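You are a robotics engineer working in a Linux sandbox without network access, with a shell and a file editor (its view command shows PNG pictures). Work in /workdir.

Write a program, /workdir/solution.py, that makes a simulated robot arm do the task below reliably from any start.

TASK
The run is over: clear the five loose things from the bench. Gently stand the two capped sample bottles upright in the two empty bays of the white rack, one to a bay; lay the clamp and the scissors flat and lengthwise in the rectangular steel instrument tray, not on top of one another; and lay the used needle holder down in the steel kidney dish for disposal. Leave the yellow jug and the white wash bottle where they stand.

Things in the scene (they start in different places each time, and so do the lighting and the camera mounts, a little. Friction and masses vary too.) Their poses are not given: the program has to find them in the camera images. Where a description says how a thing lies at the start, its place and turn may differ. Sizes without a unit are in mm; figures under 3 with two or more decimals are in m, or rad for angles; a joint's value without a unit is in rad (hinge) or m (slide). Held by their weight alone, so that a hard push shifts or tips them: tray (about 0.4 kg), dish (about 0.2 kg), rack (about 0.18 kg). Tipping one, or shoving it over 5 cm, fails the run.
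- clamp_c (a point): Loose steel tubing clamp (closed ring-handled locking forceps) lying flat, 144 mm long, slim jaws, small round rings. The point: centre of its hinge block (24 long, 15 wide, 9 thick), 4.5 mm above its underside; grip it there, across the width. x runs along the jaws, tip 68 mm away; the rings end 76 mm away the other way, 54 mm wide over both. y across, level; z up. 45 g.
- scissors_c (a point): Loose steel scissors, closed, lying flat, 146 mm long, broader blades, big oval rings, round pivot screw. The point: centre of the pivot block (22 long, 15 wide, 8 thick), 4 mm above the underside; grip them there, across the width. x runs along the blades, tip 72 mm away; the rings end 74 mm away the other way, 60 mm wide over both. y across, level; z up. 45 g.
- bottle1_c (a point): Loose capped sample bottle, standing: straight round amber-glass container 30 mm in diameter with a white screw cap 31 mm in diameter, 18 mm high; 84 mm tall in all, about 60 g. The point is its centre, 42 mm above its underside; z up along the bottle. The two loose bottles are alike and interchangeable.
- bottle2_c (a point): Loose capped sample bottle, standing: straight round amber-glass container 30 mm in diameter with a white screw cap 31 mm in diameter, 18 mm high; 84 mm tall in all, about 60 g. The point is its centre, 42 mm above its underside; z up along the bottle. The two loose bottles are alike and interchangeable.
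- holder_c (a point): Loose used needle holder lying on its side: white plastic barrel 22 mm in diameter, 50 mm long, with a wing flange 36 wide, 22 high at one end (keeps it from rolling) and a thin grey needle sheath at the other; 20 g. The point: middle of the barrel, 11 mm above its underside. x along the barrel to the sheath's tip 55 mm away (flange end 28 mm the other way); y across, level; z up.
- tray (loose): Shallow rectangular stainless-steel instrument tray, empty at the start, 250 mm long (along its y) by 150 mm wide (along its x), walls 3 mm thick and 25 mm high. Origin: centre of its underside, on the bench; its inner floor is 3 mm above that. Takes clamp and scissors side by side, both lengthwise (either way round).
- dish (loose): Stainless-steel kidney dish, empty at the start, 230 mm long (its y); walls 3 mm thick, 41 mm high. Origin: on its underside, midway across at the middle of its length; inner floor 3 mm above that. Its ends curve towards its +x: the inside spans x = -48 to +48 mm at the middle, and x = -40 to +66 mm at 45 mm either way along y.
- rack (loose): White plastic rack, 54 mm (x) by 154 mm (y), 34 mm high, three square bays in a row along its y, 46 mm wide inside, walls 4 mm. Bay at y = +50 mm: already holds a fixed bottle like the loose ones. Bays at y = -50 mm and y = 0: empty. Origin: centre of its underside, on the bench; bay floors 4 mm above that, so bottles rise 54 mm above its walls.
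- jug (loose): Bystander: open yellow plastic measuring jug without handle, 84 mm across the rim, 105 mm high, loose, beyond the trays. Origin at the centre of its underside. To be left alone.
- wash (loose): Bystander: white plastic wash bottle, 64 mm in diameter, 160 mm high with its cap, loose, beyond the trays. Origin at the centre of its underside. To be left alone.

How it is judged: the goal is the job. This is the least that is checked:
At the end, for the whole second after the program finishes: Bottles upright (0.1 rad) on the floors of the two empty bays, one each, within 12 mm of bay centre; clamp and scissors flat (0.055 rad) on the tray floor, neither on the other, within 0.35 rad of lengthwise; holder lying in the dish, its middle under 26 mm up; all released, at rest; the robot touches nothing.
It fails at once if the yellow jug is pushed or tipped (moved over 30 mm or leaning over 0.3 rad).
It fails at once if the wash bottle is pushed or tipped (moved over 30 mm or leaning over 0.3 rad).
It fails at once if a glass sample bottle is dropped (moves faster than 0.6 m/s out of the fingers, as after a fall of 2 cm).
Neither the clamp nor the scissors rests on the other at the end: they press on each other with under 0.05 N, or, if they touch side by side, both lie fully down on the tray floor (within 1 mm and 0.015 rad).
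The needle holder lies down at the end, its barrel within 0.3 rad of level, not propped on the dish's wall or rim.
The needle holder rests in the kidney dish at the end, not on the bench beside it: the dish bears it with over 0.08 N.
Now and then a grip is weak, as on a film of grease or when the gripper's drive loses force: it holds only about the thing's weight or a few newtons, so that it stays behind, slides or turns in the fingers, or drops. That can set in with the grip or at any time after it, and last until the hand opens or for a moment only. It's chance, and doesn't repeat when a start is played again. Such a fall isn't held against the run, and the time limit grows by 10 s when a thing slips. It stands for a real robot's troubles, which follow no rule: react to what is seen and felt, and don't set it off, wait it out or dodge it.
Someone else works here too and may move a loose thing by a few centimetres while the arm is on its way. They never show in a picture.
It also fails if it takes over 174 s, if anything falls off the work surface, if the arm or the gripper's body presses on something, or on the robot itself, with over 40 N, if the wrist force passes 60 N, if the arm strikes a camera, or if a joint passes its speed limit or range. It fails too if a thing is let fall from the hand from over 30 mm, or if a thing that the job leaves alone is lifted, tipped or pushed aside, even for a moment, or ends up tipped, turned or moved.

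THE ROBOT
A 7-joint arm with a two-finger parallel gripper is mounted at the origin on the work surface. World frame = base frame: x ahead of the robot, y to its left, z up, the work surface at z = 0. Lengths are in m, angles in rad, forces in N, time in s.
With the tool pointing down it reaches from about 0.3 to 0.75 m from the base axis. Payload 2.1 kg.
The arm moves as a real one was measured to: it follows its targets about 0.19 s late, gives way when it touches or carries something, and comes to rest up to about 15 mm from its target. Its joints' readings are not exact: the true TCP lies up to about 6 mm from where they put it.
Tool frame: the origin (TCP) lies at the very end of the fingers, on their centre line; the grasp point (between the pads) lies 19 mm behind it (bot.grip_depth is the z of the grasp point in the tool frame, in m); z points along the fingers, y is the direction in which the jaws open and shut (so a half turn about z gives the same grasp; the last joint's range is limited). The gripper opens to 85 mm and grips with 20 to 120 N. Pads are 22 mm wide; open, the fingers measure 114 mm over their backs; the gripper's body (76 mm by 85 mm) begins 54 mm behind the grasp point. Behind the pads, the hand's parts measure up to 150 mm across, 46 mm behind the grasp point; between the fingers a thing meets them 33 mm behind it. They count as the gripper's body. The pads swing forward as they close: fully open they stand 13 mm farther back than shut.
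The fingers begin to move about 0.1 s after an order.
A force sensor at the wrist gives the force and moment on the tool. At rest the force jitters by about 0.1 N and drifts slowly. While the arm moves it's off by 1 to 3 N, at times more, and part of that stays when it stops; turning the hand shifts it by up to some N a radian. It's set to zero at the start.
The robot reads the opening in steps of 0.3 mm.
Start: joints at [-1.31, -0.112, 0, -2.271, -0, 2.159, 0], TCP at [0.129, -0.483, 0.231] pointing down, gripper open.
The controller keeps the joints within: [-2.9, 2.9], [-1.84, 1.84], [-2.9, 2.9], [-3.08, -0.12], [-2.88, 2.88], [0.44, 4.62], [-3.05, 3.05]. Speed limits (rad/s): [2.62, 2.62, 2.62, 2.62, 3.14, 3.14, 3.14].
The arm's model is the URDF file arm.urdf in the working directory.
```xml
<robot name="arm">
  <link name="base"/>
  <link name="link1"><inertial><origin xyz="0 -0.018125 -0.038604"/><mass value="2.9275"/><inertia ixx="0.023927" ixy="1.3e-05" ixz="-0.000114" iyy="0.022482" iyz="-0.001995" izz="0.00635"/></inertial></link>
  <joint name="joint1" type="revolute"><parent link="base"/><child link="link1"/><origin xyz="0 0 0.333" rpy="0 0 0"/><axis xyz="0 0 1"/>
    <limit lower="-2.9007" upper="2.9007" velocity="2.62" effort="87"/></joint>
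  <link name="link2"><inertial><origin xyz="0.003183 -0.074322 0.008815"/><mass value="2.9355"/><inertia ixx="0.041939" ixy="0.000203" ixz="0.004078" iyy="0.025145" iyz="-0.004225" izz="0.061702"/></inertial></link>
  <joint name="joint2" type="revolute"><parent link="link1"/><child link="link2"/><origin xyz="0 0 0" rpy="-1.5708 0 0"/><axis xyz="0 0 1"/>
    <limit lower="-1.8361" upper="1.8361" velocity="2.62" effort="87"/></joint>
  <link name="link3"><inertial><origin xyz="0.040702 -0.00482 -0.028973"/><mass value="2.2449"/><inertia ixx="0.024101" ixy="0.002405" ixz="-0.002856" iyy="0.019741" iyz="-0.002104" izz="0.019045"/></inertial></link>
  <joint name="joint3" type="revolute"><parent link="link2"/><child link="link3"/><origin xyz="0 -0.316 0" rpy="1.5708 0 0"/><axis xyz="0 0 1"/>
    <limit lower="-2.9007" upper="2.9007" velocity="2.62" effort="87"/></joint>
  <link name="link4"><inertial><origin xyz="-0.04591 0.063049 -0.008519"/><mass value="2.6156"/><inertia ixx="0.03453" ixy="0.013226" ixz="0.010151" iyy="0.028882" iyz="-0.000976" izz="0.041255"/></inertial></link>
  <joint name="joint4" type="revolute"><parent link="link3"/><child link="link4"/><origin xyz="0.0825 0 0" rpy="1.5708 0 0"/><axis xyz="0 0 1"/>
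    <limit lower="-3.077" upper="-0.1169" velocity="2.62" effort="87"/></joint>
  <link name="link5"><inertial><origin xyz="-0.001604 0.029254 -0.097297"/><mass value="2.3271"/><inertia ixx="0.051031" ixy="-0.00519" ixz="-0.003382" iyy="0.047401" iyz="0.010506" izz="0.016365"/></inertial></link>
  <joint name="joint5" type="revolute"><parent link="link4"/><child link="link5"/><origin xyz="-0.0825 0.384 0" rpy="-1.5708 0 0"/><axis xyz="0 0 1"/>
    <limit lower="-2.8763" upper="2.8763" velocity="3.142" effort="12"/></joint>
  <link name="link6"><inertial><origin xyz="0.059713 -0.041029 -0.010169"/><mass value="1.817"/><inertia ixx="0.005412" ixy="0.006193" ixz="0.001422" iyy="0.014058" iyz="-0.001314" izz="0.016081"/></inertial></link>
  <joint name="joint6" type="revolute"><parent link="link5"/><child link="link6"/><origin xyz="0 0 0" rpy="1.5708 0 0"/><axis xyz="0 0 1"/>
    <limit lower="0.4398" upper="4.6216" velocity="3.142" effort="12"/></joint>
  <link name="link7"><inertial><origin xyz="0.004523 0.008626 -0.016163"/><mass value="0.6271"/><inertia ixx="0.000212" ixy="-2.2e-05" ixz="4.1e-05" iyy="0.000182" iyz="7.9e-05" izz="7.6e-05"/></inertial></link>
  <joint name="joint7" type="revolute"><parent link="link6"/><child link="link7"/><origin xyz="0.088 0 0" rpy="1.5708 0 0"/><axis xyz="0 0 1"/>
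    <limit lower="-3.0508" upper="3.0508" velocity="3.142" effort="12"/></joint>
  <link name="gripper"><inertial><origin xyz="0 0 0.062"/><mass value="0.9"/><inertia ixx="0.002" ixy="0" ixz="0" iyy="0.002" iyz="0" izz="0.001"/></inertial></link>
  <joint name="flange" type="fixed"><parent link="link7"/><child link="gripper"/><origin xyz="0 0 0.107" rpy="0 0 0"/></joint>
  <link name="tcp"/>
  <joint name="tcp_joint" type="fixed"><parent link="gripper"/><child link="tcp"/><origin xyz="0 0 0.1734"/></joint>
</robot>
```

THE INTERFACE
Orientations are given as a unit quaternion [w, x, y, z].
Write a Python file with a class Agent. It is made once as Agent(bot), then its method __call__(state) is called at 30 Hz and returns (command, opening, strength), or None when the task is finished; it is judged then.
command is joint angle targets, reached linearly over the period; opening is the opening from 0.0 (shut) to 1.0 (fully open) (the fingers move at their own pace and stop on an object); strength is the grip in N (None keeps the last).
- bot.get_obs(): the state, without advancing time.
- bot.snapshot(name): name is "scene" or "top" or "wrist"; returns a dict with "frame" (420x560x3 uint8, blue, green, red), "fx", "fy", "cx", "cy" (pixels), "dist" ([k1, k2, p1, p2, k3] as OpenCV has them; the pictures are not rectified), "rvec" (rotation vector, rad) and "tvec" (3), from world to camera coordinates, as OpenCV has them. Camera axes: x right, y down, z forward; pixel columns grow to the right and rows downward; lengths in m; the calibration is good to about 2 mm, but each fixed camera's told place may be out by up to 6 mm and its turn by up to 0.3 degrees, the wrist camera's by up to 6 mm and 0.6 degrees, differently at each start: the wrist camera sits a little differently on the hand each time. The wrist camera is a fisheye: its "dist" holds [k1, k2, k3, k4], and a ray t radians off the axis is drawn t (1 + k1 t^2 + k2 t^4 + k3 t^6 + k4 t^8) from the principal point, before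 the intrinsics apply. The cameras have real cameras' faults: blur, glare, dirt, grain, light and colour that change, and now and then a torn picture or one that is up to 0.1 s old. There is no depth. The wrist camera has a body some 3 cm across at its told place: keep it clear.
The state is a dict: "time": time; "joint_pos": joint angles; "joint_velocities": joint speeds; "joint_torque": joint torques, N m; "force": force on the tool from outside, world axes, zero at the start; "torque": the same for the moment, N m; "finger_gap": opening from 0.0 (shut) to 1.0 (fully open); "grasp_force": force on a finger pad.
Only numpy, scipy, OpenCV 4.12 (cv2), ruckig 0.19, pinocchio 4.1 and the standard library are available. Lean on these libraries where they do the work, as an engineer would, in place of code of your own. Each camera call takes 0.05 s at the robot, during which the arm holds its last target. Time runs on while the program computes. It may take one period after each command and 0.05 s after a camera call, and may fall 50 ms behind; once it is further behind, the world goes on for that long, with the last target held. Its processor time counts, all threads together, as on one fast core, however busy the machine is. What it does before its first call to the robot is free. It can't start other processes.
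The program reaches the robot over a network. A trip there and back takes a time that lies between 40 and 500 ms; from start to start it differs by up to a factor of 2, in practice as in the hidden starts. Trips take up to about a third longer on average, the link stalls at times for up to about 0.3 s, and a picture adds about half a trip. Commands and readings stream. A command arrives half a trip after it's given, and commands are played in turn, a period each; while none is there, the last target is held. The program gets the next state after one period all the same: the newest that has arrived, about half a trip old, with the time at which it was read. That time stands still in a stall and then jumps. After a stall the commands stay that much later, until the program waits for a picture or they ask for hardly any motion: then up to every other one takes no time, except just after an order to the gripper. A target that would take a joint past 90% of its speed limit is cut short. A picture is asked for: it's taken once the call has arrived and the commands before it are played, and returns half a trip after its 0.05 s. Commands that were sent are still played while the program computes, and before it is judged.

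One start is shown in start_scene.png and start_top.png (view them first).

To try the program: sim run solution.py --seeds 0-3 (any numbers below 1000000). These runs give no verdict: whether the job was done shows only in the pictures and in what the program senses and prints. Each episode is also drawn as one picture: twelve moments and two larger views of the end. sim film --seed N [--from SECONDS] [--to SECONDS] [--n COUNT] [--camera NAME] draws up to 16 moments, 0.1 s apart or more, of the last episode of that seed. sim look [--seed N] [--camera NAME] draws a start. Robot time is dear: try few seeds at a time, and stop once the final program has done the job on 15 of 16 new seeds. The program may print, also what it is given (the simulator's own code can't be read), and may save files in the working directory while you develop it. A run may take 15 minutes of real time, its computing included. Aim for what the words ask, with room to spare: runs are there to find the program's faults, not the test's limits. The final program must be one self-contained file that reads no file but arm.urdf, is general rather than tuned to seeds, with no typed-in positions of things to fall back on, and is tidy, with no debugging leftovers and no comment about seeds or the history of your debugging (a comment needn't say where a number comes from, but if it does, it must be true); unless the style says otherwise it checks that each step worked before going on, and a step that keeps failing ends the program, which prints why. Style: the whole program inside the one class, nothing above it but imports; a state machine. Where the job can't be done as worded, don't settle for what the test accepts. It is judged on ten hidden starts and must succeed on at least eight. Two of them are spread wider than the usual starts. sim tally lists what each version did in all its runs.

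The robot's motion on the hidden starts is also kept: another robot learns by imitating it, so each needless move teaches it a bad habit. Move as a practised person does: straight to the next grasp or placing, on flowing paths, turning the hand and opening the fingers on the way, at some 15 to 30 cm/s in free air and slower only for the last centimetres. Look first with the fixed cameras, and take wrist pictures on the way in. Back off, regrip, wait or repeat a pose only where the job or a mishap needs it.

View /workdir/start_scene.png

View /workdir/start_top.png

```bash
cd /workdir; ls -la; sim --help; sim run --help; sim look --help; sim film --help; nproc; python -V
```

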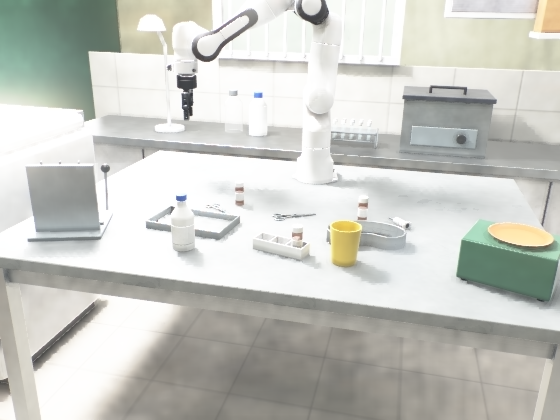

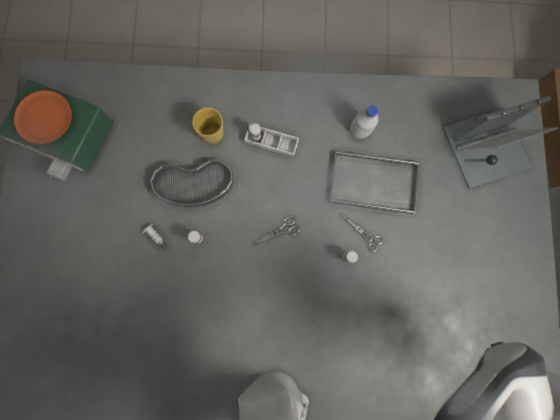

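```text
total 408
drwxr-xr-x  3 agent agent   4096 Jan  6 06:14 .
drwxr-xr-x 23 root  root    4096 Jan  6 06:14 ..
-rw-r--r--  1 agent agent   3548 Jan  1  1970 arm.urdf
drwxr-xr-x  2 agent agent   4096 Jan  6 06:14 pics
-rw-r--r--  1 agent agent 205039 Jan  1  1970 start_scene.png
-rw-r--r--  1 agent agent 189608 Jan  1  1970 start_top.png
usage: sim [-h] {run,look,film,tally} ...

positional arguments:
  {run,look,film,tally}

options:
  -h, --help            show this help message and exit
usage: sim run [-h] [--seeds SEEDS] [--film] program

positional arguments:
  program

options:
  -h, --help     show this help message and exit
  --seeds SEEDS
  --film
usage: sim look [-h] [--seed SEED] [--camera CAMERA]

options:
  -h, --help       show this help message and exit
  --seed SEED
  --camera CAMERA
usage: sim film [-h] [--seed SEED] [--from START] [--to STOP] [--n N]
                [--camera CAMERA]

options:
  -h, --help       show this help message and exit
  --seed SEED
  --from START
  --to STOP
  --n N
  --camera CAMERA
4
Python 3.13.15
```

```bash
cd /workdir; for s in 1 2 3 4; do sim look --seed $s --camera top; done; sim look --seed 1 --camera wrist; sim look --seed 1; ls -R pics; sim tally; python -c "import matplotlib; print(1)"; pip list 2>/dev/null
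```

```text
picture: /workdir/pics/look_1.png
picture: /workdir/pics/look_2.png
picture: /workdir/pics/look_3.png
picture: /workdir/pics/look_4.png
picture: /workdir/pics/look_5.png
picture: /workdir/pics/look_6.png
pics:
look_1.png
look_2.png
look_3.png
look_4.png
look_5.png
look_6.png
no runs yet
Traceback (most recent call last):
  File "<string>", line 1, in <module>
    import matplotlib; print(1)
    ^^^^^^^^^^^^^^^^^
ModuleNotFoundError: No module named 'matplotlib'
```

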